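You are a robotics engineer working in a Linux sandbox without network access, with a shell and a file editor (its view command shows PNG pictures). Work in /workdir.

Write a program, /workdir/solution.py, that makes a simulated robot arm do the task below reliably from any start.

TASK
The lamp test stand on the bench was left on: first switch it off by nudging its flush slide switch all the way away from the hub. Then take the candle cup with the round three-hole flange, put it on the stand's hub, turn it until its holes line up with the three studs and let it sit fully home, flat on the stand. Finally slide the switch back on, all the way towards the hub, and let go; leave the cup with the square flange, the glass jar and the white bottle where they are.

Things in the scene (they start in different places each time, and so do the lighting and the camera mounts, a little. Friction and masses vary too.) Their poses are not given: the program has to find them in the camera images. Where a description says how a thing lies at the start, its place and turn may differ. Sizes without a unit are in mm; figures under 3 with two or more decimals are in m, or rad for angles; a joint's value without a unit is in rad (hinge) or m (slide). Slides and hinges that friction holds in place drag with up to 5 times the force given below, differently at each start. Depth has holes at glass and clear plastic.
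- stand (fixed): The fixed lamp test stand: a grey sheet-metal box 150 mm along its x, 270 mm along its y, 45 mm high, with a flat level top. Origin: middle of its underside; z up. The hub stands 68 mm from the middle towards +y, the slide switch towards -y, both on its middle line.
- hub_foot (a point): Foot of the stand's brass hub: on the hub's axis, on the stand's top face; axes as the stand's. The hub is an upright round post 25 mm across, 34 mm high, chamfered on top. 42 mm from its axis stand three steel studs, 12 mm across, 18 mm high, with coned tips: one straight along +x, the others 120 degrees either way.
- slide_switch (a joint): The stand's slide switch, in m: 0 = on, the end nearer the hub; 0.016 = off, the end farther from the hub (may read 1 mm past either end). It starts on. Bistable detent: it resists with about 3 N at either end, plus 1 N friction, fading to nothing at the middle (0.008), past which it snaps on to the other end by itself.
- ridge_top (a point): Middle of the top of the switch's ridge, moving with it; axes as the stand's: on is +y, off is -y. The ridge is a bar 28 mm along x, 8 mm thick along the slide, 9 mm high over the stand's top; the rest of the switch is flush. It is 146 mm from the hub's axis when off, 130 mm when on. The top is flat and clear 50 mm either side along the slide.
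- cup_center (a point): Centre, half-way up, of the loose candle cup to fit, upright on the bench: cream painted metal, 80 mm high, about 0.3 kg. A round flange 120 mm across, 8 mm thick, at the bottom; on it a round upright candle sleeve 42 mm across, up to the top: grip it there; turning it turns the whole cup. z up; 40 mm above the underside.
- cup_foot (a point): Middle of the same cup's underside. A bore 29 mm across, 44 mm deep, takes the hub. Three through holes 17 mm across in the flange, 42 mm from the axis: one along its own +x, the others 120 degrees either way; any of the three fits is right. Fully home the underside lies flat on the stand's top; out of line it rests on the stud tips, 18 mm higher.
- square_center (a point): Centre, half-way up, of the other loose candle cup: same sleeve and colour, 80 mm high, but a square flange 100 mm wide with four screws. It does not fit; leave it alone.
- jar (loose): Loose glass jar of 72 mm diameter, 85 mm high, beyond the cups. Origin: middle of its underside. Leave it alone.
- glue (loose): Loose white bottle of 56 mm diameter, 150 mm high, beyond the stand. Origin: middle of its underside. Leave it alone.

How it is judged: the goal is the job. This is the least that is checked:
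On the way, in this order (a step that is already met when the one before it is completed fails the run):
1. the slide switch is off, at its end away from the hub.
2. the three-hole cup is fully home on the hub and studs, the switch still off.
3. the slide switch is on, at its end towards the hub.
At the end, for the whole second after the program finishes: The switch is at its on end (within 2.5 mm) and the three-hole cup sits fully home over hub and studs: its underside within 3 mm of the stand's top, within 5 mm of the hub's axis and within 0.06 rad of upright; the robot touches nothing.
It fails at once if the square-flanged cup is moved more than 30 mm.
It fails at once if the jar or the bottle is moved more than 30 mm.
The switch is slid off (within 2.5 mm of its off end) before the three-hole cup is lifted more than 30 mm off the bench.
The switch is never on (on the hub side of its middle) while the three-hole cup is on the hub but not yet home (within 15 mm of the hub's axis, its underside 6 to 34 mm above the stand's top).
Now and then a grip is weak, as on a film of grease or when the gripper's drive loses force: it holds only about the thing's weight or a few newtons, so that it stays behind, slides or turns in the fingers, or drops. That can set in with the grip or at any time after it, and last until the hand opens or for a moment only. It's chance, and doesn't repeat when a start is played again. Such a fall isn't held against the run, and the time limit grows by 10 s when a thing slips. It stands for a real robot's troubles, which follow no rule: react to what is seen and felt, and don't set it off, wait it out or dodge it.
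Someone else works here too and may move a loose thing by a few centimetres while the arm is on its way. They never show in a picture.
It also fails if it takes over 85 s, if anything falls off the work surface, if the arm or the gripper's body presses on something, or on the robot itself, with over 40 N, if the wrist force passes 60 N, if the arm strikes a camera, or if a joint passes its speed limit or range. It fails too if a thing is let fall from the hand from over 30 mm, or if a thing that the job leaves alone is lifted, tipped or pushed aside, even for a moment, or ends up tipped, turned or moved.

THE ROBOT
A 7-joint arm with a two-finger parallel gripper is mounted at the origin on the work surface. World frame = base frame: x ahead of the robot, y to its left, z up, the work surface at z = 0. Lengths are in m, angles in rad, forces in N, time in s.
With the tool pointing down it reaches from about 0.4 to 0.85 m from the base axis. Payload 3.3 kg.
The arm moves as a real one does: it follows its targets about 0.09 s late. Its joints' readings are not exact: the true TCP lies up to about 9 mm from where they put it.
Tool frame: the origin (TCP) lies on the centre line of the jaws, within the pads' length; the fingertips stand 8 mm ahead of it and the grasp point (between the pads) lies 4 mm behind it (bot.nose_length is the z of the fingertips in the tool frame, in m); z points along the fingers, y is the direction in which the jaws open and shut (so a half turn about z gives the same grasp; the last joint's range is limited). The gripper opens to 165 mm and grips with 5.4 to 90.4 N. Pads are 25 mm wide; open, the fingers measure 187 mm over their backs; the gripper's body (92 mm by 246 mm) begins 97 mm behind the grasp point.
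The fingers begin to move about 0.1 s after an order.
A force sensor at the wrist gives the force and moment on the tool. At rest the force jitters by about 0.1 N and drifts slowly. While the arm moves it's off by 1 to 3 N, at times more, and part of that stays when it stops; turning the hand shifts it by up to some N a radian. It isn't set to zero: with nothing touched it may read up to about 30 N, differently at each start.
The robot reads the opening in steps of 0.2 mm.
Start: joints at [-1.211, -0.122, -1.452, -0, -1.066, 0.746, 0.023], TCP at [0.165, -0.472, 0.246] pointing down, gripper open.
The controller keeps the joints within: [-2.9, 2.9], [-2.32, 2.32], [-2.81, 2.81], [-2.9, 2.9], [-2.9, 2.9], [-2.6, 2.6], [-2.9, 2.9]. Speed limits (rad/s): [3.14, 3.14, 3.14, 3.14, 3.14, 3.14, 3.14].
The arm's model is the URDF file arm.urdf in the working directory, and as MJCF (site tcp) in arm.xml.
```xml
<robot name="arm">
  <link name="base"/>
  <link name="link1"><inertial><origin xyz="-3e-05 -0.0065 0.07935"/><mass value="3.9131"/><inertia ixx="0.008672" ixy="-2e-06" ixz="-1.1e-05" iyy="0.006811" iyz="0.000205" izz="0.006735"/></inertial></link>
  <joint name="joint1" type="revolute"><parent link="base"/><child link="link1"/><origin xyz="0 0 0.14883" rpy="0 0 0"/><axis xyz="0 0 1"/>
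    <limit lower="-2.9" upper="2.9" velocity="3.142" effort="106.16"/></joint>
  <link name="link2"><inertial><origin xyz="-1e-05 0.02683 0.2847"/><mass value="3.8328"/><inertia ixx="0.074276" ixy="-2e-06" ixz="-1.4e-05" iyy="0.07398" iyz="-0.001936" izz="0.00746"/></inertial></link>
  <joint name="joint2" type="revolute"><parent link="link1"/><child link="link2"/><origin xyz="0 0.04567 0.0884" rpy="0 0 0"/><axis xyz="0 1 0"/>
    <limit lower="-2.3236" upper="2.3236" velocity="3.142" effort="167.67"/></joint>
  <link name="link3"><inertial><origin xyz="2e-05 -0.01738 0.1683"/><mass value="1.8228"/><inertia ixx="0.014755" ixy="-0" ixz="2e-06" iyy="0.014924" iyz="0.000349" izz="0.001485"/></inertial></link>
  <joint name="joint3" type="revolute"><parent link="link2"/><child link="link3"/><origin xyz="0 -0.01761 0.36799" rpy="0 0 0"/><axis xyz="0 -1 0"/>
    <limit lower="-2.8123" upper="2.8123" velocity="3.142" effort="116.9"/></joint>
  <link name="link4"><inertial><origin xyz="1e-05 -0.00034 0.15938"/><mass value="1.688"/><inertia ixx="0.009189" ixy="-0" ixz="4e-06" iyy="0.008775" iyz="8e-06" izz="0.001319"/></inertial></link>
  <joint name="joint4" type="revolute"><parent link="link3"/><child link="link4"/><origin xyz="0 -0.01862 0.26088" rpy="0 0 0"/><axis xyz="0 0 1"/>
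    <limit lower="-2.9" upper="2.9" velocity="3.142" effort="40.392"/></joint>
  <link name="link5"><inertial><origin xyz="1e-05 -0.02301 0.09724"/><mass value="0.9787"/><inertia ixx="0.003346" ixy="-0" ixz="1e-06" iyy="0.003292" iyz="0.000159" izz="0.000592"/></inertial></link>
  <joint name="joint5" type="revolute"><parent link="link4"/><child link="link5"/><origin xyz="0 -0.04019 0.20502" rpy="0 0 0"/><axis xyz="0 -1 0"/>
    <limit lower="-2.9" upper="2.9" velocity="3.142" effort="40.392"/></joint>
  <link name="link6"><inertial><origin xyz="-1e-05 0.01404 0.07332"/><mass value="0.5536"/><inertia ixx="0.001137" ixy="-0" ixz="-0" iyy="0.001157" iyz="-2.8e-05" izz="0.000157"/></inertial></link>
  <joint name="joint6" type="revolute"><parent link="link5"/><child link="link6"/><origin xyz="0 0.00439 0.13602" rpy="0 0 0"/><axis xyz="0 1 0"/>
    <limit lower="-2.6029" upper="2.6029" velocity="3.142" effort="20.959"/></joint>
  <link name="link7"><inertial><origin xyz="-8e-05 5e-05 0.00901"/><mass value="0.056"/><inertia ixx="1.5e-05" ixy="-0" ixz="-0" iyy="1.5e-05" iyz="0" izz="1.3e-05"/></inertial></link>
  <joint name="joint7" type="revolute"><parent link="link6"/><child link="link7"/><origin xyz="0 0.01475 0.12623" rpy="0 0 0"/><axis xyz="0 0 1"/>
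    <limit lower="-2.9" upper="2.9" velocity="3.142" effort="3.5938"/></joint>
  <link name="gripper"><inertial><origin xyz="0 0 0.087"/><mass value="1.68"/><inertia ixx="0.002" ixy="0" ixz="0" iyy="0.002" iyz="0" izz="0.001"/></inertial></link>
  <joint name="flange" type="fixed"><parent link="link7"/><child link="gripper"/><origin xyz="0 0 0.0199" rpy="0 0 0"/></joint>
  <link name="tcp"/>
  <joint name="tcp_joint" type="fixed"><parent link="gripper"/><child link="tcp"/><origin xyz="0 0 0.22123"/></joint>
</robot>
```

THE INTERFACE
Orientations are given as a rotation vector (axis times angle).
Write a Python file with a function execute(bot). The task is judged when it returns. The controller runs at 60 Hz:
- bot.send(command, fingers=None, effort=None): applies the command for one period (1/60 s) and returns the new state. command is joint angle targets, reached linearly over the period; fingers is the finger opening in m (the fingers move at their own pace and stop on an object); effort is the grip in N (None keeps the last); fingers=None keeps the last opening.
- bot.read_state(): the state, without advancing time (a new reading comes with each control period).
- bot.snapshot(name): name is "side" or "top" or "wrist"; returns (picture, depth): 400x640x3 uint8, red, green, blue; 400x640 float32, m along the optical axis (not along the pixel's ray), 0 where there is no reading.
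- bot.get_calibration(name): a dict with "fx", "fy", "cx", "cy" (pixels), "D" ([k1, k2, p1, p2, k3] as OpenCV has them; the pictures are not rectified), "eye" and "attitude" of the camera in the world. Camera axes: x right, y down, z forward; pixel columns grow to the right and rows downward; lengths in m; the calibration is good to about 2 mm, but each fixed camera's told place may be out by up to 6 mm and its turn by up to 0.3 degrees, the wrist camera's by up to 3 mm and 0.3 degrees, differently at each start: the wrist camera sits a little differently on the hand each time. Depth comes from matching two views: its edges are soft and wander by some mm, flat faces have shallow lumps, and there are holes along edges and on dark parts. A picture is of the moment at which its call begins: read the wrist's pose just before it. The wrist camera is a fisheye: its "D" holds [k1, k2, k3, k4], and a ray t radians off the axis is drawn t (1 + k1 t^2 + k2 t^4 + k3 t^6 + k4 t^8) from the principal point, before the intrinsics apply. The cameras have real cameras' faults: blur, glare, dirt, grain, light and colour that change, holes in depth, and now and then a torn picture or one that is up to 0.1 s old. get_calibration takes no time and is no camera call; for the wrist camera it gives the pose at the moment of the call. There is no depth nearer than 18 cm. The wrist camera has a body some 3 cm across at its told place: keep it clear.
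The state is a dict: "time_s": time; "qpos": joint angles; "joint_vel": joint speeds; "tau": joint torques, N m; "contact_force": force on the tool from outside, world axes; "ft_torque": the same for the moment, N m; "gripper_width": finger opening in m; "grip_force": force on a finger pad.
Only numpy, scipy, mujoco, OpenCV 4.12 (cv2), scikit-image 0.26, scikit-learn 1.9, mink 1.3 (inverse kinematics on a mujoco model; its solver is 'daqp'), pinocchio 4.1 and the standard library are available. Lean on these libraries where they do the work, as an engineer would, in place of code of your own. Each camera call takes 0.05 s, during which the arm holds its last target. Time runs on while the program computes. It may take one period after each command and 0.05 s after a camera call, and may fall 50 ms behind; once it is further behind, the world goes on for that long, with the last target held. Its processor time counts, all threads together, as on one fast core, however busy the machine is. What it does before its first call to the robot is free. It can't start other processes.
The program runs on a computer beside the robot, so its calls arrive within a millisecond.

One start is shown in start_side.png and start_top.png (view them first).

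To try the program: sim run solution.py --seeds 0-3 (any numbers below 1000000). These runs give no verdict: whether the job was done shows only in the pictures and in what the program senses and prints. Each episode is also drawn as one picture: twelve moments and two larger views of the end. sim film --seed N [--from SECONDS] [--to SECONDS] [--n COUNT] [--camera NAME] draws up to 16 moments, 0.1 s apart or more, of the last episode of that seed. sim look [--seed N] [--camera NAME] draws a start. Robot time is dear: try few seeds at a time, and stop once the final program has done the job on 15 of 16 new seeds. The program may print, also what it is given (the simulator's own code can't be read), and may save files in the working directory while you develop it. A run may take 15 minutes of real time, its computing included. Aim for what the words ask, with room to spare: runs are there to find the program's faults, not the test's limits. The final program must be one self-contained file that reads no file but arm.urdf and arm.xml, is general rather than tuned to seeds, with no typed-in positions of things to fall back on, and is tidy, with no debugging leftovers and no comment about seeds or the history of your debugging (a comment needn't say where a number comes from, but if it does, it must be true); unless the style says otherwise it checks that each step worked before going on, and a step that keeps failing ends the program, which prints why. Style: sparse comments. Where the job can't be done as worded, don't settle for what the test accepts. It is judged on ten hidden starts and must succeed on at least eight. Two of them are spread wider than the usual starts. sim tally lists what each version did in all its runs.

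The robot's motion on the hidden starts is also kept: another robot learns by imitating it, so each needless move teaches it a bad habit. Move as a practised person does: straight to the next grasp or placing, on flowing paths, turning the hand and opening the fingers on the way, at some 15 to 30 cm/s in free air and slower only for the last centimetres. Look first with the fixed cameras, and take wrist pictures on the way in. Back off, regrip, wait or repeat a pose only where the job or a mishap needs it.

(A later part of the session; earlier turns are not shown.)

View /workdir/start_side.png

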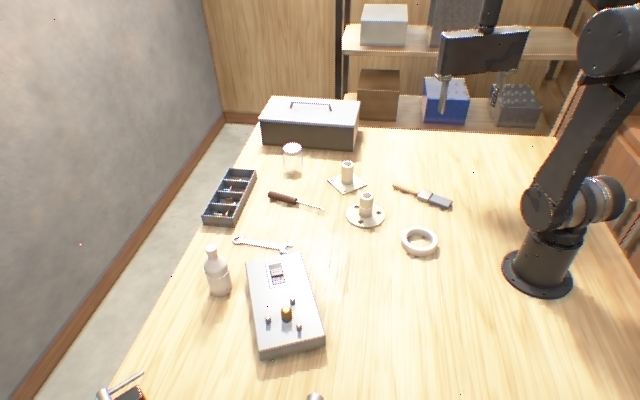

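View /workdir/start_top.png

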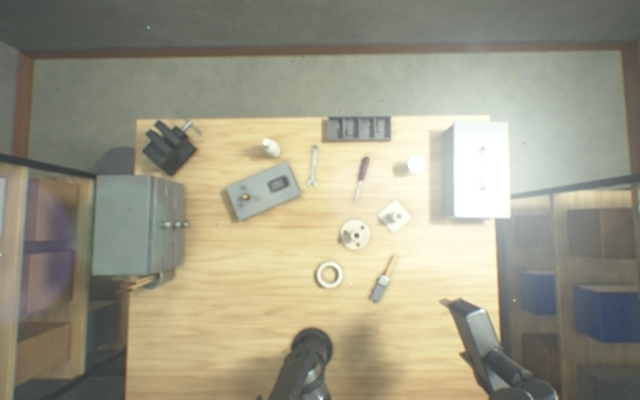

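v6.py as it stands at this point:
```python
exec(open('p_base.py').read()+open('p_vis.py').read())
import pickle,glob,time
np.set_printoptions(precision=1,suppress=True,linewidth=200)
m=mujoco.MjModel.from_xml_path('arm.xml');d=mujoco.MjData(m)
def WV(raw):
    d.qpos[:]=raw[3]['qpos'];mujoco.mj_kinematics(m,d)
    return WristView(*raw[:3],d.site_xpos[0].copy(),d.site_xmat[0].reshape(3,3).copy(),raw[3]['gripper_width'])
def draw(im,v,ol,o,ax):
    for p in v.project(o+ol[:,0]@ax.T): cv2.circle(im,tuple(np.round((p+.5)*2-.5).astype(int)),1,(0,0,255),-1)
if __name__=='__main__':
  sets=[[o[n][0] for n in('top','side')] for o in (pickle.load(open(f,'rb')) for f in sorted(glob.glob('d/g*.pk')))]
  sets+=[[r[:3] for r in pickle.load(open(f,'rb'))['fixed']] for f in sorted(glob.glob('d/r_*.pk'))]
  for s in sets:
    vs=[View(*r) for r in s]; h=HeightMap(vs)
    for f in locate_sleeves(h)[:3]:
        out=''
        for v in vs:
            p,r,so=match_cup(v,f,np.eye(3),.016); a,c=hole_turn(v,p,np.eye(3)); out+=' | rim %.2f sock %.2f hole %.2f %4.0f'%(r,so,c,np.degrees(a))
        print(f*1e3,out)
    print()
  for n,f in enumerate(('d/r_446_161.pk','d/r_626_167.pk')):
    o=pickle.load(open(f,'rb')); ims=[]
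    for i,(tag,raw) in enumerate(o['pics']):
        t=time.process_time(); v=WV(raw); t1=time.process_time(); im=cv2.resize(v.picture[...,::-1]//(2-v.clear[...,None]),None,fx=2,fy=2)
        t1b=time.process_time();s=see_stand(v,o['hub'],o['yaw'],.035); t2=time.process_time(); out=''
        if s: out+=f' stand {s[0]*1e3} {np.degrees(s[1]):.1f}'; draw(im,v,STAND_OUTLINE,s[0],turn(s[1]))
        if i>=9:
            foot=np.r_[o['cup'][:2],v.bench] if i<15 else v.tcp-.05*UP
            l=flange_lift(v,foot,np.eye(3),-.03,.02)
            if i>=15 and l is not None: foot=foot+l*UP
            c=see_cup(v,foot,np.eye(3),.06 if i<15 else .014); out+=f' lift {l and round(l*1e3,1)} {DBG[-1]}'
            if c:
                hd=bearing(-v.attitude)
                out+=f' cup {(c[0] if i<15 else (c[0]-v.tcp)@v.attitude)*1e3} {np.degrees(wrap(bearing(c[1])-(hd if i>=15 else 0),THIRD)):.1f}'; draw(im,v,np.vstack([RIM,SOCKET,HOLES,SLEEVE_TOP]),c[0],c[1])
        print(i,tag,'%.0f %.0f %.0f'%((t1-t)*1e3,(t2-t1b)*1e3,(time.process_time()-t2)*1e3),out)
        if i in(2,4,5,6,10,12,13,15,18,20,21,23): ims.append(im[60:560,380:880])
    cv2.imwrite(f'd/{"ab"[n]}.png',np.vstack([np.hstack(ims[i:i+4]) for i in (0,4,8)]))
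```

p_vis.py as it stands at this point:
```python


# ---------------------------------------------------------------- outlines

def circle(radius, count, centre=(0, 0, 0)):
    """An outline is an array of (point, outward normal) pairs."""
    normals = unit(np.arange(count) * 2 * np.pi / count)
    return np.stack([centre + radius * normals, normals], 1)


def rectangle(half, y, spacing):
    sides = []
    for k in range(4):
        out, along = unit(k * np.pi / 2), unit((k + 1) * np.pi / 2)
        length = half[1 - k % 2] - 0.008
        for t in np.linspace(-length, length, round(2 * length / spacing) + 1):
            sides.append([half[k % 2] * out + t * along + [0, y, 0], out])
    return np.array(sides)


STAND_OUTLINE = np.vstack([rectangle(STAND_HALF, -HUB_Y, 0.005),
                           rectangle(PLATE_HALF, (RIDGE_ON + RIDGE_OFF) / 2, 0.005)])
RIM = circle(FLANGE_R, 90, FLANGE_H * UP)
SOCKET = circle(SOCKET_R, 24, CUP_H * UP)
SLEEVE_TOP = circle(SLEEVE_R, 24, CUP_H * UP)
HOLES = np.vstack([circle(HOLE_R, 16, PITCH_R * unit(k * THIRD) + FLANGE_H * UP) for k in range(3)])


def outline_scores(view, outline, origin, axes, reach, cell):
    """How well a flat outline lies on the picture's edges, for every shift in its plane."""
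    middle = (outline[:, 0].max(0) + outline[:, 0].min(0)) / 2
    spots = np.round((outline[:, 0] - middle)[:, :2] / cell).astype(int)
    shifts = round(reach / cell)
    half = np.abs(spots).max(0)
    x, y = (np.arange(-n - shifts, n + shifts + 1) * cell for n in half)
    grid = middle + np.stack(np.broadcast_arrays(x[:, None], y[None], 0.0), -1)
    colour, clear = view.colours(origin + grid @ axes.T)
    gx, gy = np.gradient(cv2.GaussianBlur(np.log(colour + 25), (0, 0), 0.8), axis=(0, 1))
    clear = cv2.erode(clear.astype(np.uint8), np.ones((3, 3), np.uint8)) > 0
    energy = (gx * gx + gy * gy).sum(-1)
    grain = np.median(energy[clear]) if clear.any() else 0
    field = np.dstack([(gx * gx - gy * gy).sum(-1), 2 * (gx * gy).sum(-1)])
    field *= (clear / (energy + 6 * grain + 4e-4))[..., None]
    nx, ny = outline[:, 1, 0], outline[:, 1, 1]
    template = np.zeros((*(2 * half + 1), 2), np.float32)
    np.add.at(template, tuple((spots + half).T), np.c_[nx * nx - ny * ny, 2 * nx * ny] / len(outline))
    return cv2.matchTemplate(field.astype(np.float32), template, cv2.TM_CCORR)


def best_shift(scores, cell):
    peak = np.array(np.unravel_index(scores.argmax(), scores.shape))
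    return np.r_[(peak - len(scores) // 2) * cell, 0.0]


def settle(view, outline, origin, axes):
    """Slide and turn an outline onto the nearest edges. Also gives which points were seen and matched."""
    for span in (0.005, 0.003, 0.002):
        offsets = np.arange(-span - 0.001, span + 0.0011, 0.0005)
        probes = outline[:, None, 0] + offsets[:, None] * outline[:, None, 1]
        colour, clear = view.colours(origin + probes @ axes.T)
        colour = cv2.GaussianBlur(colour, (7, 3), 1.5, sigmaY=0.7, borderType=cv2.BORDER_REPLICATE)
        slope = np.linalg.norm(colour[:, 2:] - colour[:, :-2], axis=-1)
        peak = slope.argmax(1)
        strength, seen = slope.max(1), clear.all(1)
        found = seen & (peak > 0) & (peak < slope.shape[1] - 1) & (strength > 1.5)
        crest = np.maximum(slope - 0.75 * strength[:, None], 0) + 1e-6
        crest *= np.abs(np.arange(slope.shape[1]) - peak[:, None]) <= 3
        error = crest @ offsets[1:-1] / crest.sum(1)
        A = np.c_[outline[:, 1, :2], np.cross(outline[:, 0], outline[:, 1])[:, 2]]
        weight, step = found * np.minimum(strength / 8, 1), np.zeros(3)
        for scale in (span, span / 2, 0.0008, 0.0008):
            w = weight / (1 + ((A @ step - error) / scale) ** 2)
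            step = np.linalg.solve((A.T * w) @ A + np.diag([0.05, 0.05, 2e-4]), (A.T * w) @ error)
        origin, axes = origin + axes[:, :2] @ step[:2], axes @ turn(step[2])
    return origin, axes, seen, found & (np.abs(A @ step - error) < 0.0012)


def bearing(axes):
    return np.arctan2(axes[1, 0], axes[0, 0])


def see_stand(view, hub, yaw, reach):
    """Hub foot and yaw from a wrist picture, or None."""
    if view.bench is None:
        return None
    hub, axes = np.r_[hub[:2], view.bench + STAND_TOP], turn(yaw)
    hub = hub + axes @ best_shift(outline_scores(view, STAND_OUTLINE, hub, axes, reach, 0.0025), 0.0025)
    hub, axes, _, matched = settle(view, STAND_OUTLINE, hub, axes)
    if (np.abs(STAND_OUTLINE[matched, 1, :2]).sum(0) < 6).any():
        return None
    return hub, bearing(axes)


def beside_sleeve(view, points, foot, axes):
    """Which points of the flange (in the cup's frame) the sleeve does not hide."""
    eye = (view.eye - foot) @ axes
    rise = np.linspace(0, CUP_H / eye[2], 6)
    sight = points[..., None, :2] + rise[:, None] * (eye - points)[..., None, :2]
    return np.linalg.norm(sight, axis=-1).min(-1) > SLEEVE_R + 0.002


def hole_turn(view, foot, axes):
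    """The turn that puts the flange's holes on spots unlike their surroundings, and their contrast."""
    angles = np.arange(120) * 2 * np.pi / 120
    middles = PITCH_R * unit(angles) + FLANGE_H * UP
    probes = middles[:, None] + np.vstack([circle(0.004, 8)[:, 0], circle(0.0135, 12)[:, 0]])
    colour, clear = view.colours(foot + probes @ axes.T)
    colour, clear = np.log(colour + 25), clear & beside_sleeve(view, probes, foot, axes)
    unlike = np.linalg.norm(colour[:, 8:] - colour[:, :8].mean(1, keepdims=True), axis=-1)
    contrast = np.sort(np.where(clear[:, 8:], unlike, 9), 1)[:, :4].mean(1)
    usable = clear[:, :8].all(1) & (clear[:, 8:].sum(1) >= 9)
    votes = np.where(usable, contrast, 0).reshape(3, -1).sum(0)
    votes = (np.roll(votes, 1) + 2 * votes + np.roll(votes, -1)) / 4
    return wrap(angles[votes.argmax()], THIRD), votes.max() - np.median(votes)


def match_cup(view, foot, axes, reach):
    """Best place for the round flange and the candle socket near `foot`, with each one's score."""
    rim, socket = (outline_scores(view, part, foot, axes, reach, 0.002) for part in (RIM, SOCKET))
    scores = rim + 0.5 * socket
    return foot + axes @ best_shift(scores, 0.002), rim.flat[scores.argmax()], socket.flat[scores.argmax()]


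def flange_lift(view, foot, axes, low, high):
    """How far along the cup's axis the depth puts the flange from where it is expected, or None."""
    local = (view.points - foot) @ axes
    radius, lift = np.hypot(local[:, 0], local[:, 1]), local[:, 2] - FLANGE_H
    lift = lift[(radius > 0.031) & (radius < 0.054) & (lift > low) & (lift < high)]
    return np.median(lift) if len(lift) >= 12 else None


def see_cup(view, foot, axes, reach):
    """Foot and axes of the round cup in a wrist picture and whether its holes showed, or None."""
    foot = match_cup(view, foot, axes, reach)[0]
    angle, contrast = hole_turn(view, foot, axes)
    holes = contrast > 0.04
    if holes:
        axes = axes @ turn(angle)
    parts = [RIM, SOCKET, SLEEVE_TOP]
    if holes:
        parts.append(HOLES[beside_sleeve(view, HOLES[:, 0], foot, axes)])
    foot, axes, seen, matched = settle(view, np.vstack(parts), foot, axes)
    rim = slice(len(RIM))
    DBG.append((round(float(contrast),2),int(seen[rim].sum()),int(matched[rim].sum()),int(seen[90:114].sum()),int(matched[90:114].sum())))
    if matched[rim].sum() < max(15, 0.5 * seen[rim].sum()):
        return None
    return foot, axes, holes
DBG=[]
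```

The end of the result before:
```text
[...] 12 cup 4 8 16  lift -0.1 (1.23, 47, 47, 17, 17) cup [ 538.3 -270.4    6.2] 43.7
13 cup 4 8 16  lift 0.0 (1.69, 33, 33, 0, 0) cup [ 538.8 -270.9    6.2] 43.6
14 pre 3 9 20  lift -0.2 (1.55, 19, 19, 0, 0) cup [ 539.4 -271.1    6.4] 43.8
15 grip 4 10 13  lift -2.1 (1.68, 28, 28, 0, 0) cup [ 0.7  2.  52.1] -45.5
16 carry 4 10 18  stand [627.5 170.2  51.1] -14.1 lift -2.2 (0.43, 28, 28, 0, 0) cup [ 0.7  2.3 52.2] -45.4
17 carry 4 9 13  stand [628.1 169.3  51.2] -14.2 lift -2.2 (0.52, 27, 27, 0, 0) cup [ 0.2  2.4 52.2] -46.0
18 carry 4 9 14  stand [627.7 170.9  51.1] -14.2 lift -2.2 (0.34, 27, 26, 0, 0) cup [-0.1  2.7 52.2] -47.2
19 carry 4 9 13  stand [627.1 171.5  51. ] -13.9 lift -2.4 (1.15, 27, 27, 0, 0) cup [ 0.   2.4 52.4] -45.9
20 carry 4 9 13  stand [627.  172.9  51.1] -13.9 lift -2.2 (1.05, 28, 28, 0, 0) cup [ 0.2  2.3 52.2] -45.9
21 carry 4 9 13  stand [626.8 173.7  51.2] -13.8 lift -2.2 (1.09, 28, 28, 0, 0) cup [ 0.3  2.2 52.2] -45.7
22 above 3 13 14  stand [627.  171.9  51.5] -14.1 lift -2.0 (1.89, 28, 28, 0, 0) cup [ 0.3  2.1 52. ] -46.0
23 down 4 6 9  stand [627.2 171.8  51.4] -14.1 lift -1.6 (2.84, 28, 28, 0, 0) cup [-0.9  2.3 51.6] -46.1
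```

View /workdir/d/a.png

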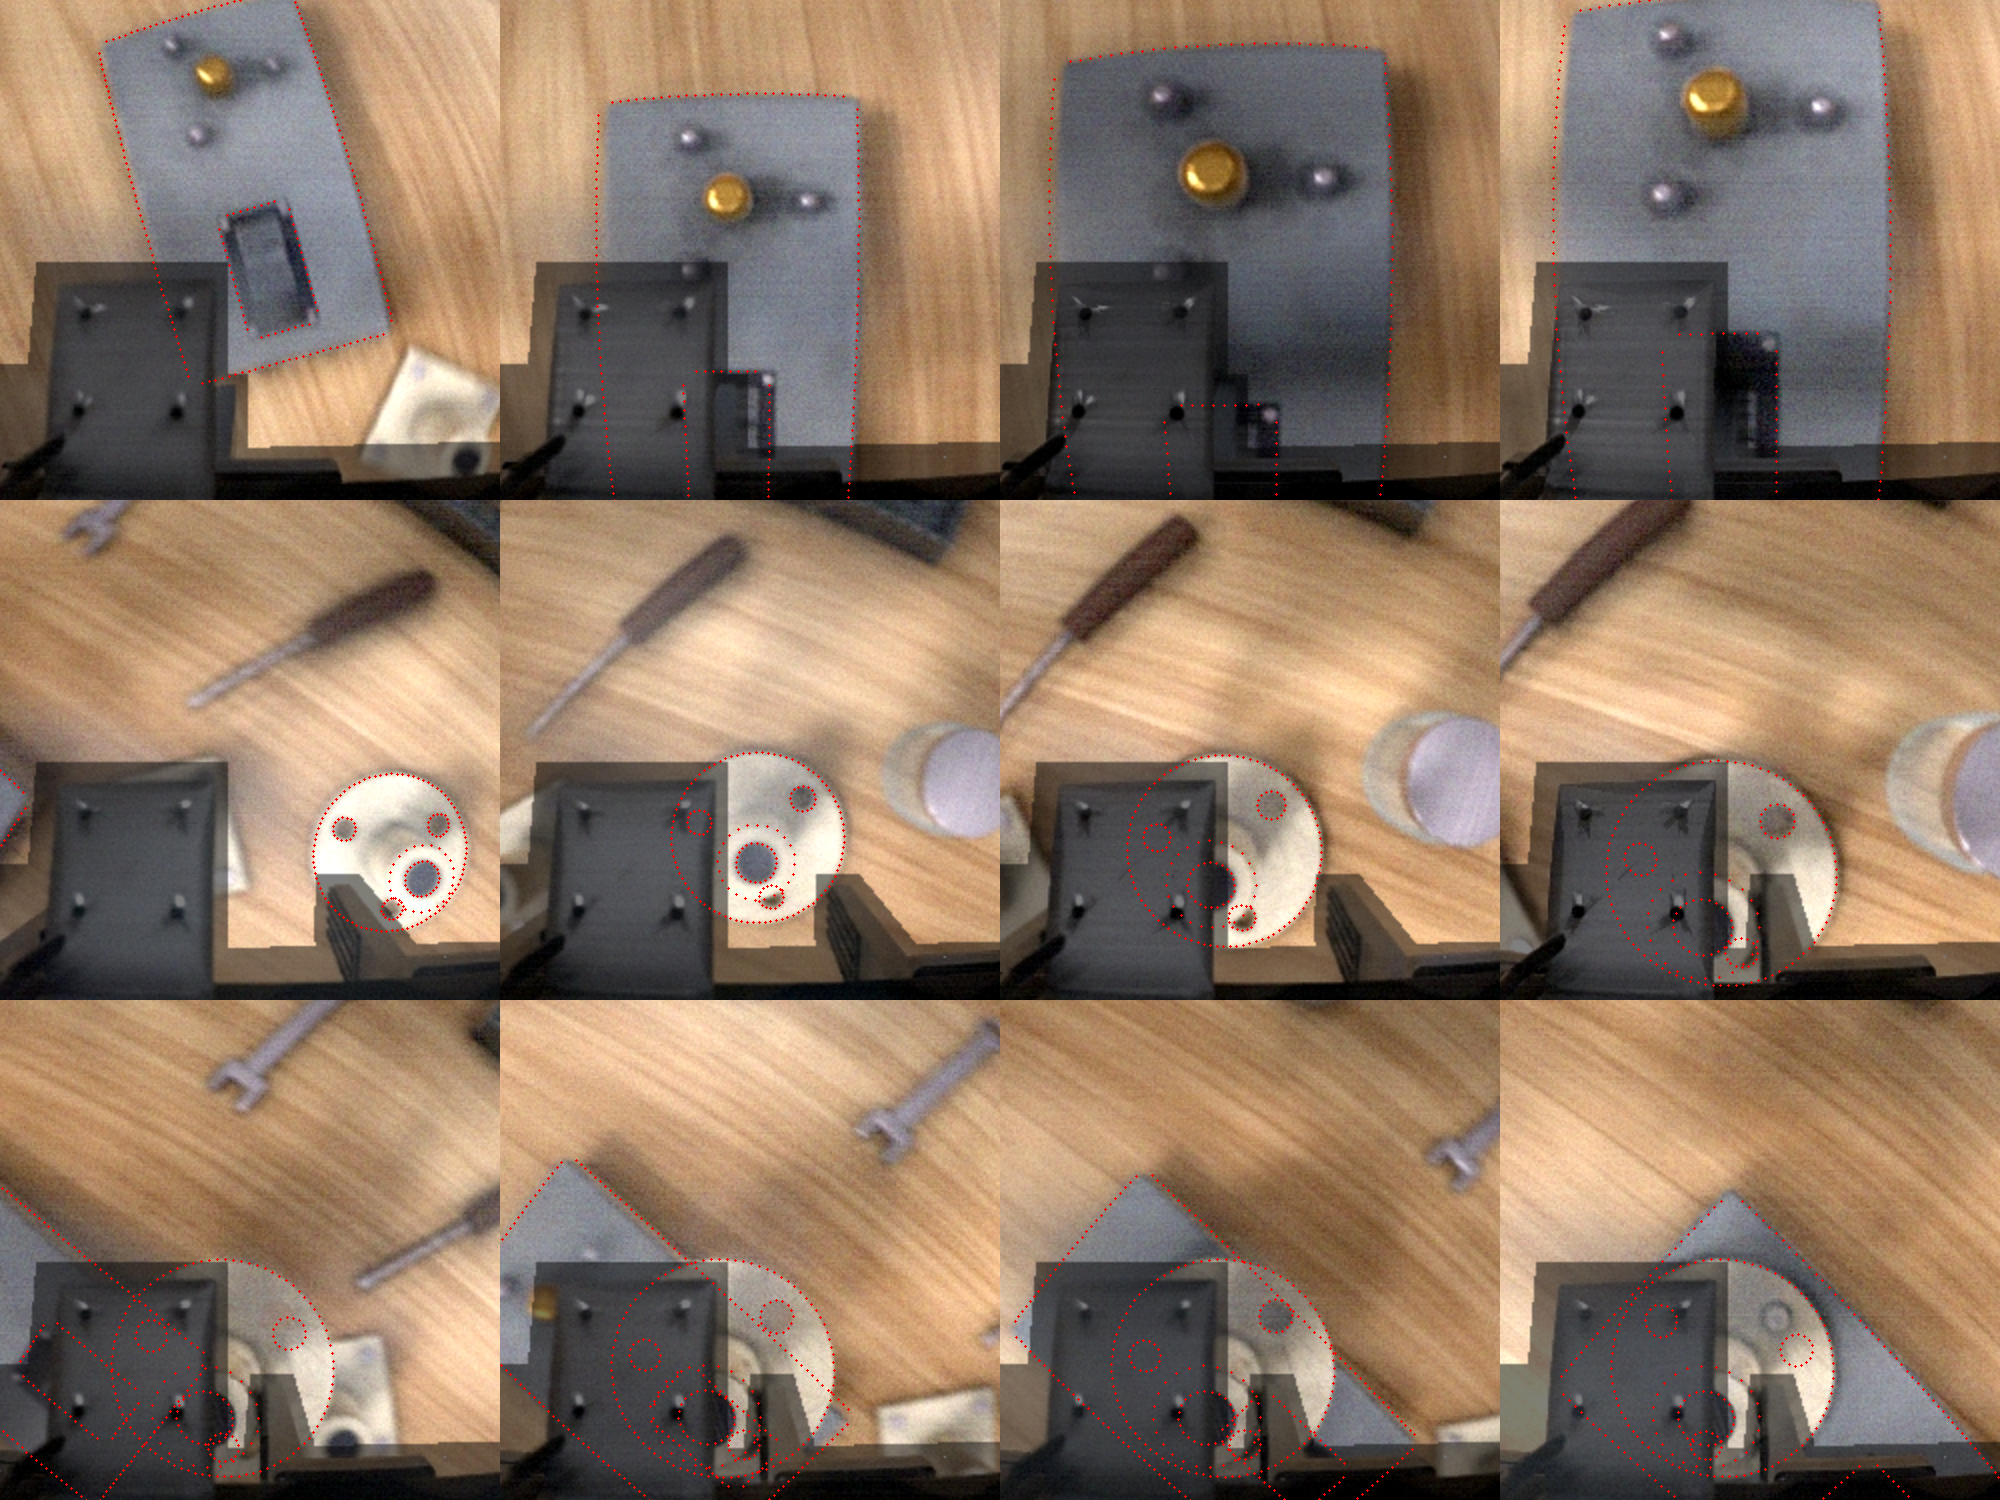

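```bash
cd /workdir; cat > v7.py <<'E'
exec(open('v6.py').read().split("if __name__")[0])
src=open('p_vis.py').read()
def errs(view,outline,origin,axes,g):
        span=.003
        offsets = np.arange(-span - 0.001, span + 0.0011, 0.00025)
        probes = outline[:, None, 0] + offsets[:, None] * outline[:, None, 1]
        colour, clear = view.colours(origin + probes @ axes.T)
        colour=colour**g
        colour = cv2.GaussianBlur(colour, (13, 3), 3, sigmaY=0.7, borderType=cv2.BORDER_REPLICATE)
        slope = np.linalg.norm(colour[:, 2:] - colour[:, :-2], axis=-1)
        e=offsets[1:-1][slope.argmax(1)]*1e3; e[~clear.all(1)]=np.nan; return e
import warnings; warnings.simplefilter('ignore')
np.set_printoptions(precision=2)
for f in ('d/r_446_161.pk','d/r_626_167.pk'):
    o=pickle.load(open(f,'rb'))
    for i in (3,4,5,6):
        v=WV(o['pics'][i][1]); h,y=see_stand(v,o['hub'],o['yaw'],.03)
        for g in (1,2.2):
            e=errs(v,STAND_OUTLINE,h,turn(y),g); big=np.arange(len(e))<len(rectangle(STAND_HALF, -HUB_Y, 0.005))
            print(i,g,np.array([[np.nanmedian(e[(big==b)&(STAND_OUTLINE[:,1]@unit(k*np.pi/2)>.9)]) for k in range(4)] for b in(1,0)]).ravel())
    for i in (10,11,12,13):
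        v=WV(o['pics'][i][1]); c=see_cup(v,np.r_[o['cup'][:2],v.bench],np.eye(3),.03)
        print('cup',[np.array([np.nanmean(errs(v,p,c[0],c[1],g)) for p in (RIM,SOCKET,SLEEVE_TOP,HOLES)]) for g in (1,2.2)])
E
python v7.py
```

```text
3 1 [-0.25  0.5  -2.75   nan  2.75 -1.5    nan -2.5 ]
3 2.2 [-0.5   0.75 -2.62   nan  3.   -1.     nan  1.25]
4 1 [-0.25 -0.12 -2.25   nan  3.   -1.     nan   nan]
4 2.2 [-0.5   0.13 -1.87   nan  3.25  1.25   nan   nan]
5 1 [-0.5  0.  -3.   nan  1.5  1.   nan  nan]
5 2.2 [-0.75  0.25 -2.62   nan  2.25  1.5    nan   nan]
6 1 [-0.87  0.   -3.     nan  1.    0.75   nan   nan]
6 2.2 [-1.5   0.25 -2.75   nan  1.5   1.     nan   nan]
cup [array([-0.07,  0.06,  0.45, -0.53]), array([-0.59,  1.04,  0.34, -0.04])]
cup [array([ 0.07, -0.5 , -0.78,  0.3 ]), array([-0.35,  1.41, -0.79,  0.46])]
cup [array([ 0.1 ,  0.48, -1.24, -0.39]), array([-0.5 ,  1.11, -1.32,  0.19])]
cup [array([ 0.26,   nan, -1.06, -0.35]), array([-0.11,   nan, -1.25,  0.21])]
3 1 [-0.25  0.   -2.75   nan  0.25 -2.5    nan -2.  ]
3 2.2 [ 0.   -0.62 -3.     nan  1.    0.5    nan  1.75]
4 1 [-0.25  0.   -2.75   nan  0.5   0.25   nan   nan]
4 2.2 [-0.25 -0.37 -3.     nan  1.    0.75   nan   nan]
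5 1 [-0.25  0.   -2.75   nan  0.75  0.5    nan   nan]
5 2.2 [ 0.   -0.12 -3.25   nan  1.5   1.25   nan   nan]
6 1 [-0.25  0.   -2.75   nan  0.25  0.25   nan   nan]
6 2.2 [-0.25 -0.12 -3.     nan  1.    1.     nan   nan]
cup [array([-0.38, -0.51,  0.84, -0.7 ]), array([-1.19,  1.71,  0.4 ,  0.43])]
cup [array([-0.37, -0.94,  1.05, -0.95]), array([-1.07,  1.82,  0.85,  0.36])]
cup [array([ 0.19,  0.05, -0.08, -0.41]), array([-0.56,  1.7 , -0.52,  0.46])]
cup [array([ 0.23,   nan, -0.89, -0.25]), array([-0.29,   nan, -1.21, -0.02])]
```

```bash
cd /workdir; cat > v8.py <<'E'
exec(open('v7.py').read().split("for f in ('d/r_446")[0])
STAND_OUTLINE = np.vstack([rectangle(STAND_HALF-.0015, -HUB_Y, 0.005),rectangle(PLATE_HALF, (RIDGE_ON + RIDGE_OFF) / 2, 0.005)])
ims=[]
for f in ('d/r_446_161.pk','d/r_626_167.pk'):
    o=pickle.load(open(f,'rb'))
    for i in (1,2,3,4,5,6,21,22,23):
        v=WV(o['pics'][i][1]); h,y=see_stand(v,o['hub'],o['yaw'],.03)
        e=errs(v,STAND_OUTLINE,h,turn(y),1); big=np.arange(len(e))<len(rectangle(STAND_HALF-.0015, -HUB_Y, 0.005))
        print(i,h*1e3,round(np.degrees(y),1),np.array([[np.nanmedian(e[(big==b)&(STAND_OUTLINE[:,1]@unit(k*np.pi/2)>.9)]) for k in range(4)] for b in(1,0)]).ravel())
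        if i in(4,5,6):
            g=np.stack(np.meshgrid(np.linspace(-.06,.06,601),np.linspace(.06,-.06,601),[0.]),-1)[:,:,0]@turn(y).T
            a=v.colours(h+g+.018*UP)[0]; b=v.colours(h+g+.032*UP)[0]; m_=np.linalg.norm(g,axis=-1)<.022; a[m_]=b[m_]
            im=np.ascontiguousarray(((a[...,::-1]/255)**.7*255).astype('u1')); cv2.circle(im,(300,300),62,(0,0,255),1);cv2.circle(im,(300,300),45,(0,0,255),1)
            for k in range(3): p=unit(k*THIRD)*210; cv2.circle(im,(int(300+p[0]),int(300-p[1])),30,(0,0,255),1)
            ims.append(im)
cv2.imwrite('d/o.png',np.vstack([np.hstack(ims[:3]),np.hstack(ims[3:])]))
E
python v8.py
```

View /workdir/d/o.png

```text
1 [445.88 163.02  52.9 ] -5.9 [-0.75 -1.   -0.25 -1.5   0.5  -1.37 -1.   -0.25]
2 [447.13 162.77  53.04] -6.2 [-0.5   0.5   0.5   1.13  0.5  -1.5  -1.12 -2.  ]
3 [447.74 163.76  53.18] -6.5 [-0.5  0.  -1.   nan  1.  -2.5  nan -0.5]
4 [448.13 163.37  53.19] -6.7 [-0.5   0.   -1.25   nan  1.5   0.5    nan   nan]
5 [449.87 163.23  53.07] -6.6 [-1.    0.25 -0.62   nan  0.25 -0.5    nan   nan]
6 [449.87 162.43  53.08] -6.5 [-0.75  0.   -0.5    nan  0.   -0.25   nan   nan]
21 [452.3  164.54  53.31] -6.2 [ 0.    0.38  1.88   nan -2.75  2.88   nan   nan]
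22 [449.76 165.79  53.29] -7.6 [ 0.    0.25   nan   nan  2.   -2.75   nan   nan]
Traceback (most recent call last):
  File "/workdir/v8.py", line 7, in <module>
    v=WV(o['pics'][i][1]); h,y=see_stand(v,o['hub'],o['yaw'],.03)
                           ^^^
TypeError: cannot unpack non-iterable NoneType object
```

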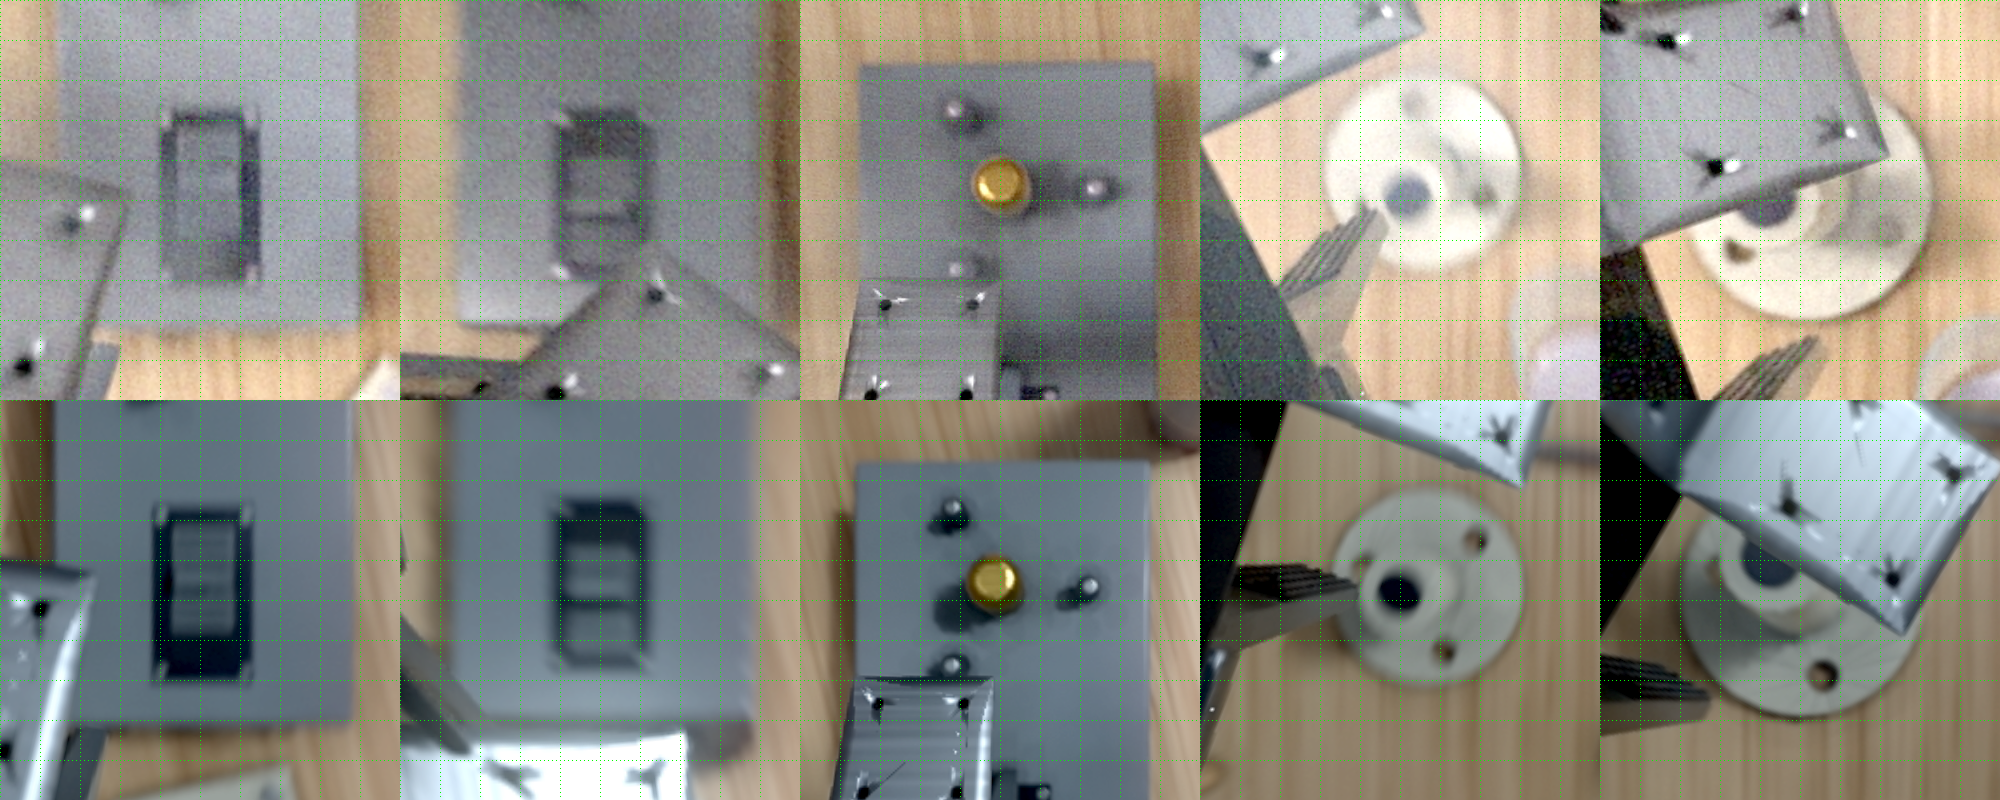

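```bash
cd /workdir; sed -i 's/sum(0) < 6).any()/sum(0) < 4.5).any()/; s/half\[1 - k % 2\] - 0.008/half[1 - k % 2] - 0.006/' p_vis.py; sed -i 's/0.005)/0.004)/g' v8.py; python v8.py
```

View /workdir/d/o.png

```text
1 [445.82 163.43  52.9 ] -5.9 [-0.75 -1.25  0.25 -0.75  0.25 -2.5  -0.75 -2.5 ]
2 [446.96 162.59  53.04] -6.0 [-0.5   1.    0.    1.25  0.5  -1.5  -1.25 -0.25]
3 [448.15 164.02  53.18] -6.9 [-0.5   0.   -0.62   nan  1.5  -2.5    nan -1.25]
4 [448.5  163.38  53.19] -6.8 [-0.5   0.   -0.75   nan  1.25  0.     nan   nan]
5 [449.78 163.11  53.07] -6.5 [-0.87  0.25 -0.5    nan  0.   -0.75   nan   nan]
6 [449.98 162.07  53.08] -6.5 [-1.12  0.   -0.5    nan  0.13  0.     nan   nan]
21 [452.48 164.14  53.31] -6.3 [ 0.25  0.75  2.5    nan -3.25  0.25   nan   nan]
22 [449.58 165.59  53.29] -7.5 [ 0.   -0.12   nan   nan -1.   -0.37   nan   nan]
23 [448.38 163.51  53.22] -7.0 [ 0.  0. nan nan nan nan nan nan]
1 [625.63 170.93  50.81] -13.5 [ 0.    1.63 -0.5   1.   -0.75 -0.5   0.25 -2.5 ]
2 [627.09 171.63  50.91] -14.1 [-0.25  0.75 -0.5   1.   -0.5  -2.25  0.25 -1.25]
3 [627.66 171.93  51.1 ] -14.3 [ 0.    0.   -0.25   nan -0.75 -2.5    nan -0.75]
4 [627.86 170.86  51.26] -14.3 [ 0.    0.   -0.25   nan -0.75 -0.87   nan   nan]
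5 [628.33 170.98  51.37] -14.2 [ 0.    0.   -0.25   nan -0.5  -1.     nan   nan]
6 [628.32 170.61  51.44] -14.1 [ 0.    0.   -0.25   nan -0.75 -1.12   nan   nan]
21 [628.58 174.91  51.23] -13.8 [ 0.    0.13  0.25  2.5  -1.37  0.    0.38   nan]
22 [628.8  172.78  51.47] -14.1 [ 0.    0.5    nan   nan -0.75 -1.5    nan   nan]
23 [628.95 172.96  51.44] -14.1 [0.   0.25  nan  nan  nan  nan  nan  nan]
```

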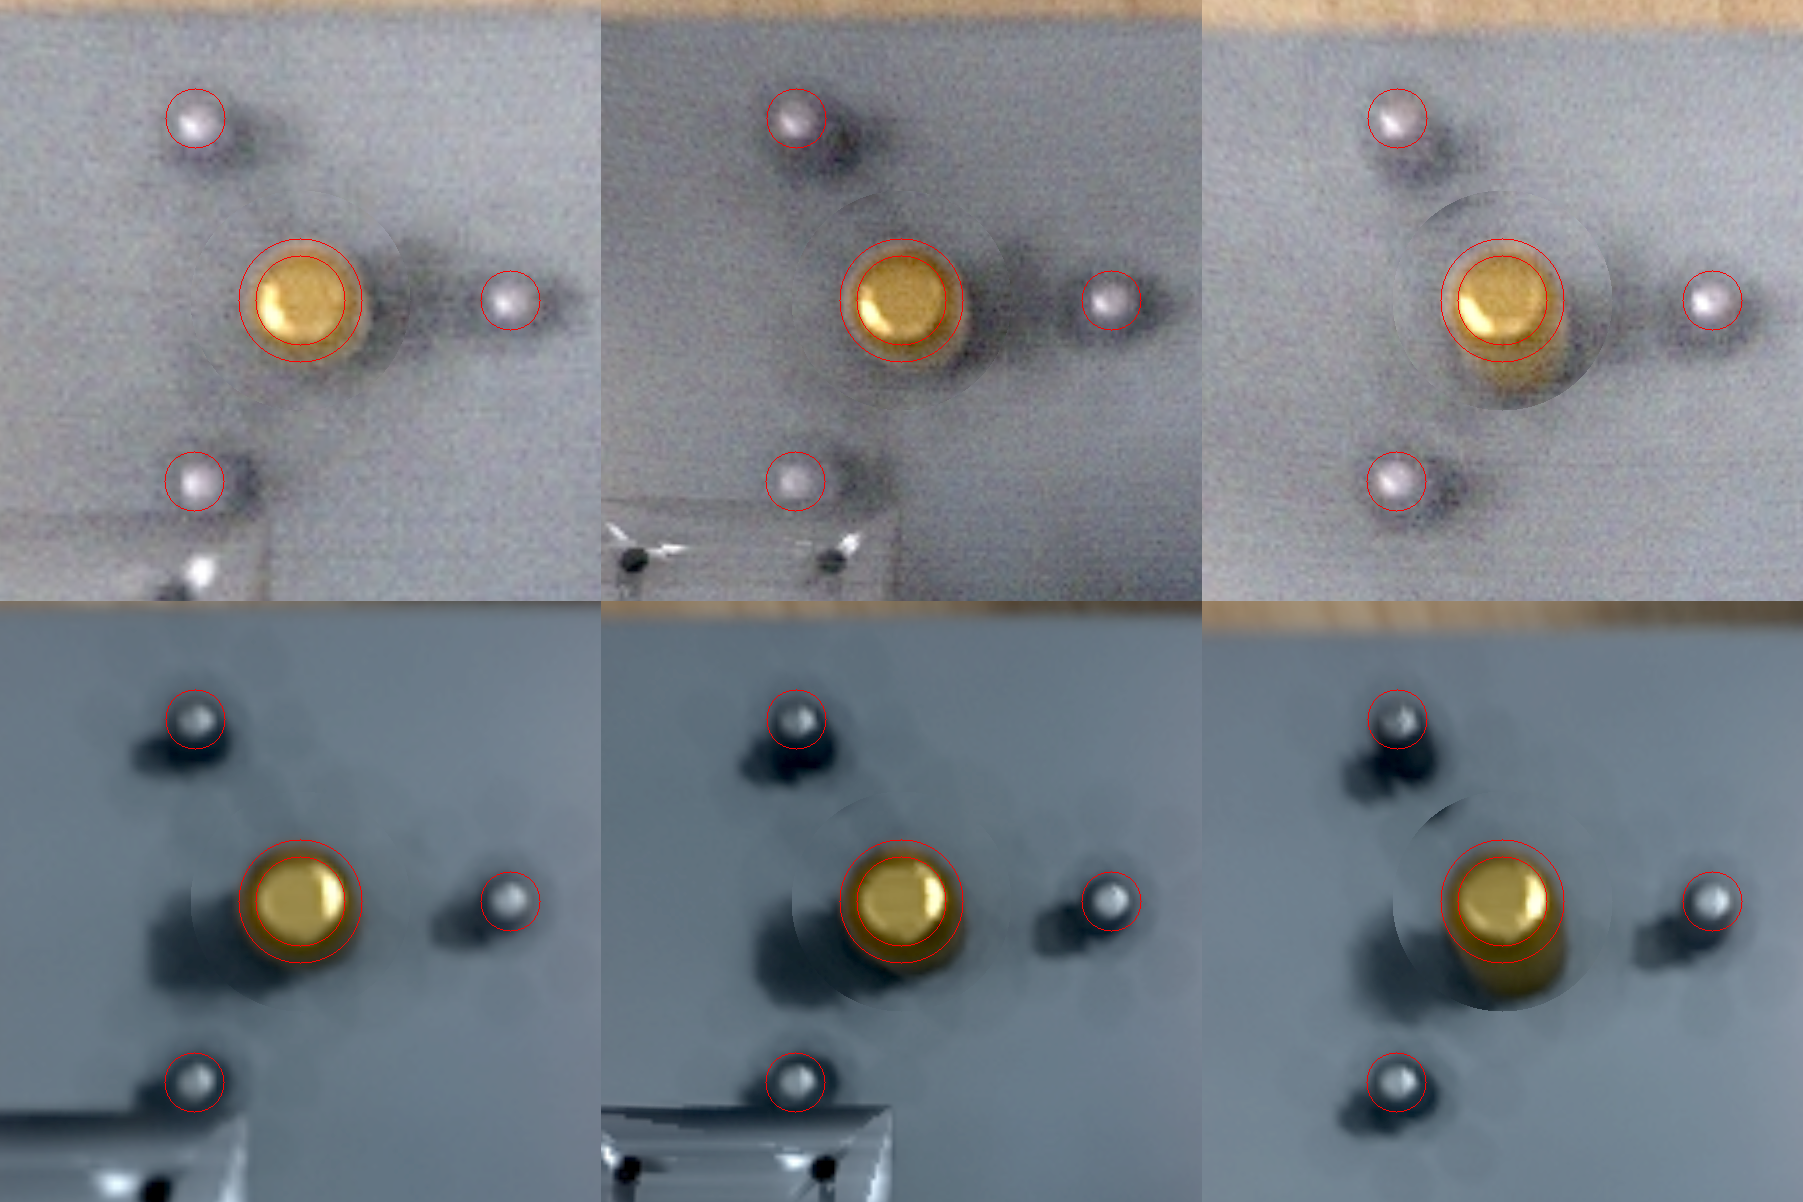

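```bash
cd /workdir; cat > v9.py <<'E'
exec(open('v6.py').read().split("if __name__")[0])
from scipy import ndimage as ni
np.set_printoptions(precision=3)
for f in sorted(glob.glob('d/g*.pk'))[:4]:
    o=pickle.load(open(f,'rb')); h=HeightMap([View(*o[n][0]) for n in('top','side')])
    t=h.share(.1,1)>0.3; l,n=ni.label(t); cells=np.concatenate([c for c,_ in h.clouds]); hh=np.concatenate([c for _,c in h.clouds])
    for i,s in enumerate(ni.find_objects(l)):
        if (l==i+1).sum()>15: print(h.place([s[0].start,s[1].start])[:2],h.place([s[0].stop,s[1].stop])[:2],np.percentile(hh[l.ravel()[cells]==i+1],[50,90,99]))
    print()
E
python v9.py
```

```text
[ 0.162 -0.498] [ 0.29  -0.394] [0.439 0.572 0.635]
[ 0.202 -0.39 ] [ 0.23 -0.33] [0.7   0.722 0.729]
[0.266 0.614] [0.302 0.654] [0.127 0.228 0.239]
[0.29  0.578] [0.31  0.602] [0.22  0.245 0.253]
[0.29  0.486] [0.682 0.662] [0.217 0.223 0.229]
[ 0.522 -0.658] [ 0.89 -0.55] [0.118 0.124 0.145]
[0.734 0.166] [0.77 0.21] [0.123 0.149 0.152]
[0.75  0.494] [0.902 0.642] [0.136 0.139 0.142]

[ 0.162 -0.494] [ 0.29  -0.398] [0.444 0.552 0.624]
[ 0.206 -0.382] [ 0.226 -0.334] [0.689 0.707 0.718]
[0.266 0.598] [0.302 0.662] [0.175 0.229 0.235]
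[0.294 0.578] [0.318 0.606] [0.211 0.245 0.249]
[0.298 0.482] [0.698 0.662] [0.218 0.223 0.228]
[0.386 0.522] [0.422 0.53 ] [0.168 0.205 0.212]
[ 0.522 -0.658] [ 0.89 -0.55] [0.118 0.124 0.147]
[0.766 0.49 ] [0.894 0.602] [0.136 0.139 0.142]
[0.77  0.542] [0.866 0.638] [0.134 0.14  0.144]
[0.774 0.194] [0.814 0.234] [0.123 0.15  0.153]

[ 0.162 -0.494] [ 0.294 -0.398] [0.446 0.553 0.617]
[ 0.21  -0.382] [ 0.226 -0.35 ] [0.688 0.701 0.709]
[0.262 0.49 ] [0.694 0.662] [0.218 0.224 0.236]
[ 0.526 -0.658] [ 0.894 -0.546] [0.118 0.124 0.146]
[0.738 0.55 ] [0.87  0.642] [0.13  0.139 0.145]
[0.742 0.194] [0.782 0.234] [0.122 0.149 0.153]
[0.774 0.514] [0.806 0.542] [0.135 0.139 0.144]
[0.778 0.622] [0.802 0.654] [0.104 0.108 0.11 ]
[0.802 0.494] [0.902 0.598] [0.137 0.14  0.142]

[ 0.162 -0.49 ] [ 0.29  -0.394] [0.442 0.544 0.618]
[ 0.206 -0.386] [ 0.226 -0.342] [0.691 0.705 0.712]
[0.262 0.626] [0.294 0.654] [0.141 0.23  0.234]
[0.286 0.586] [0.31 0.61] [0.214 0.246 0.25 ]
[0.31 0.51] [0.678 0.662] [0.219 0.224 0.23 ]
[0.49  0.486] [0.514 0.502] [0.189 0.196 0.197]
[ 0.522 -0.658] [ 0.894 -0.55 ] [0.118 0.125 0.146]
[0.754 0.558] [0.862 0.646] [0.129 0.14  0.144]
[0.762 0.622] [0.814 0.646] [0.102 0.107 0.11 ]
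[0.778 0.23 ] [0.814 0.266] [0.123 0.151 0.153]
[0.798 0.49 ] [0.894 0.606] [0.136 0.139 0.144]
```

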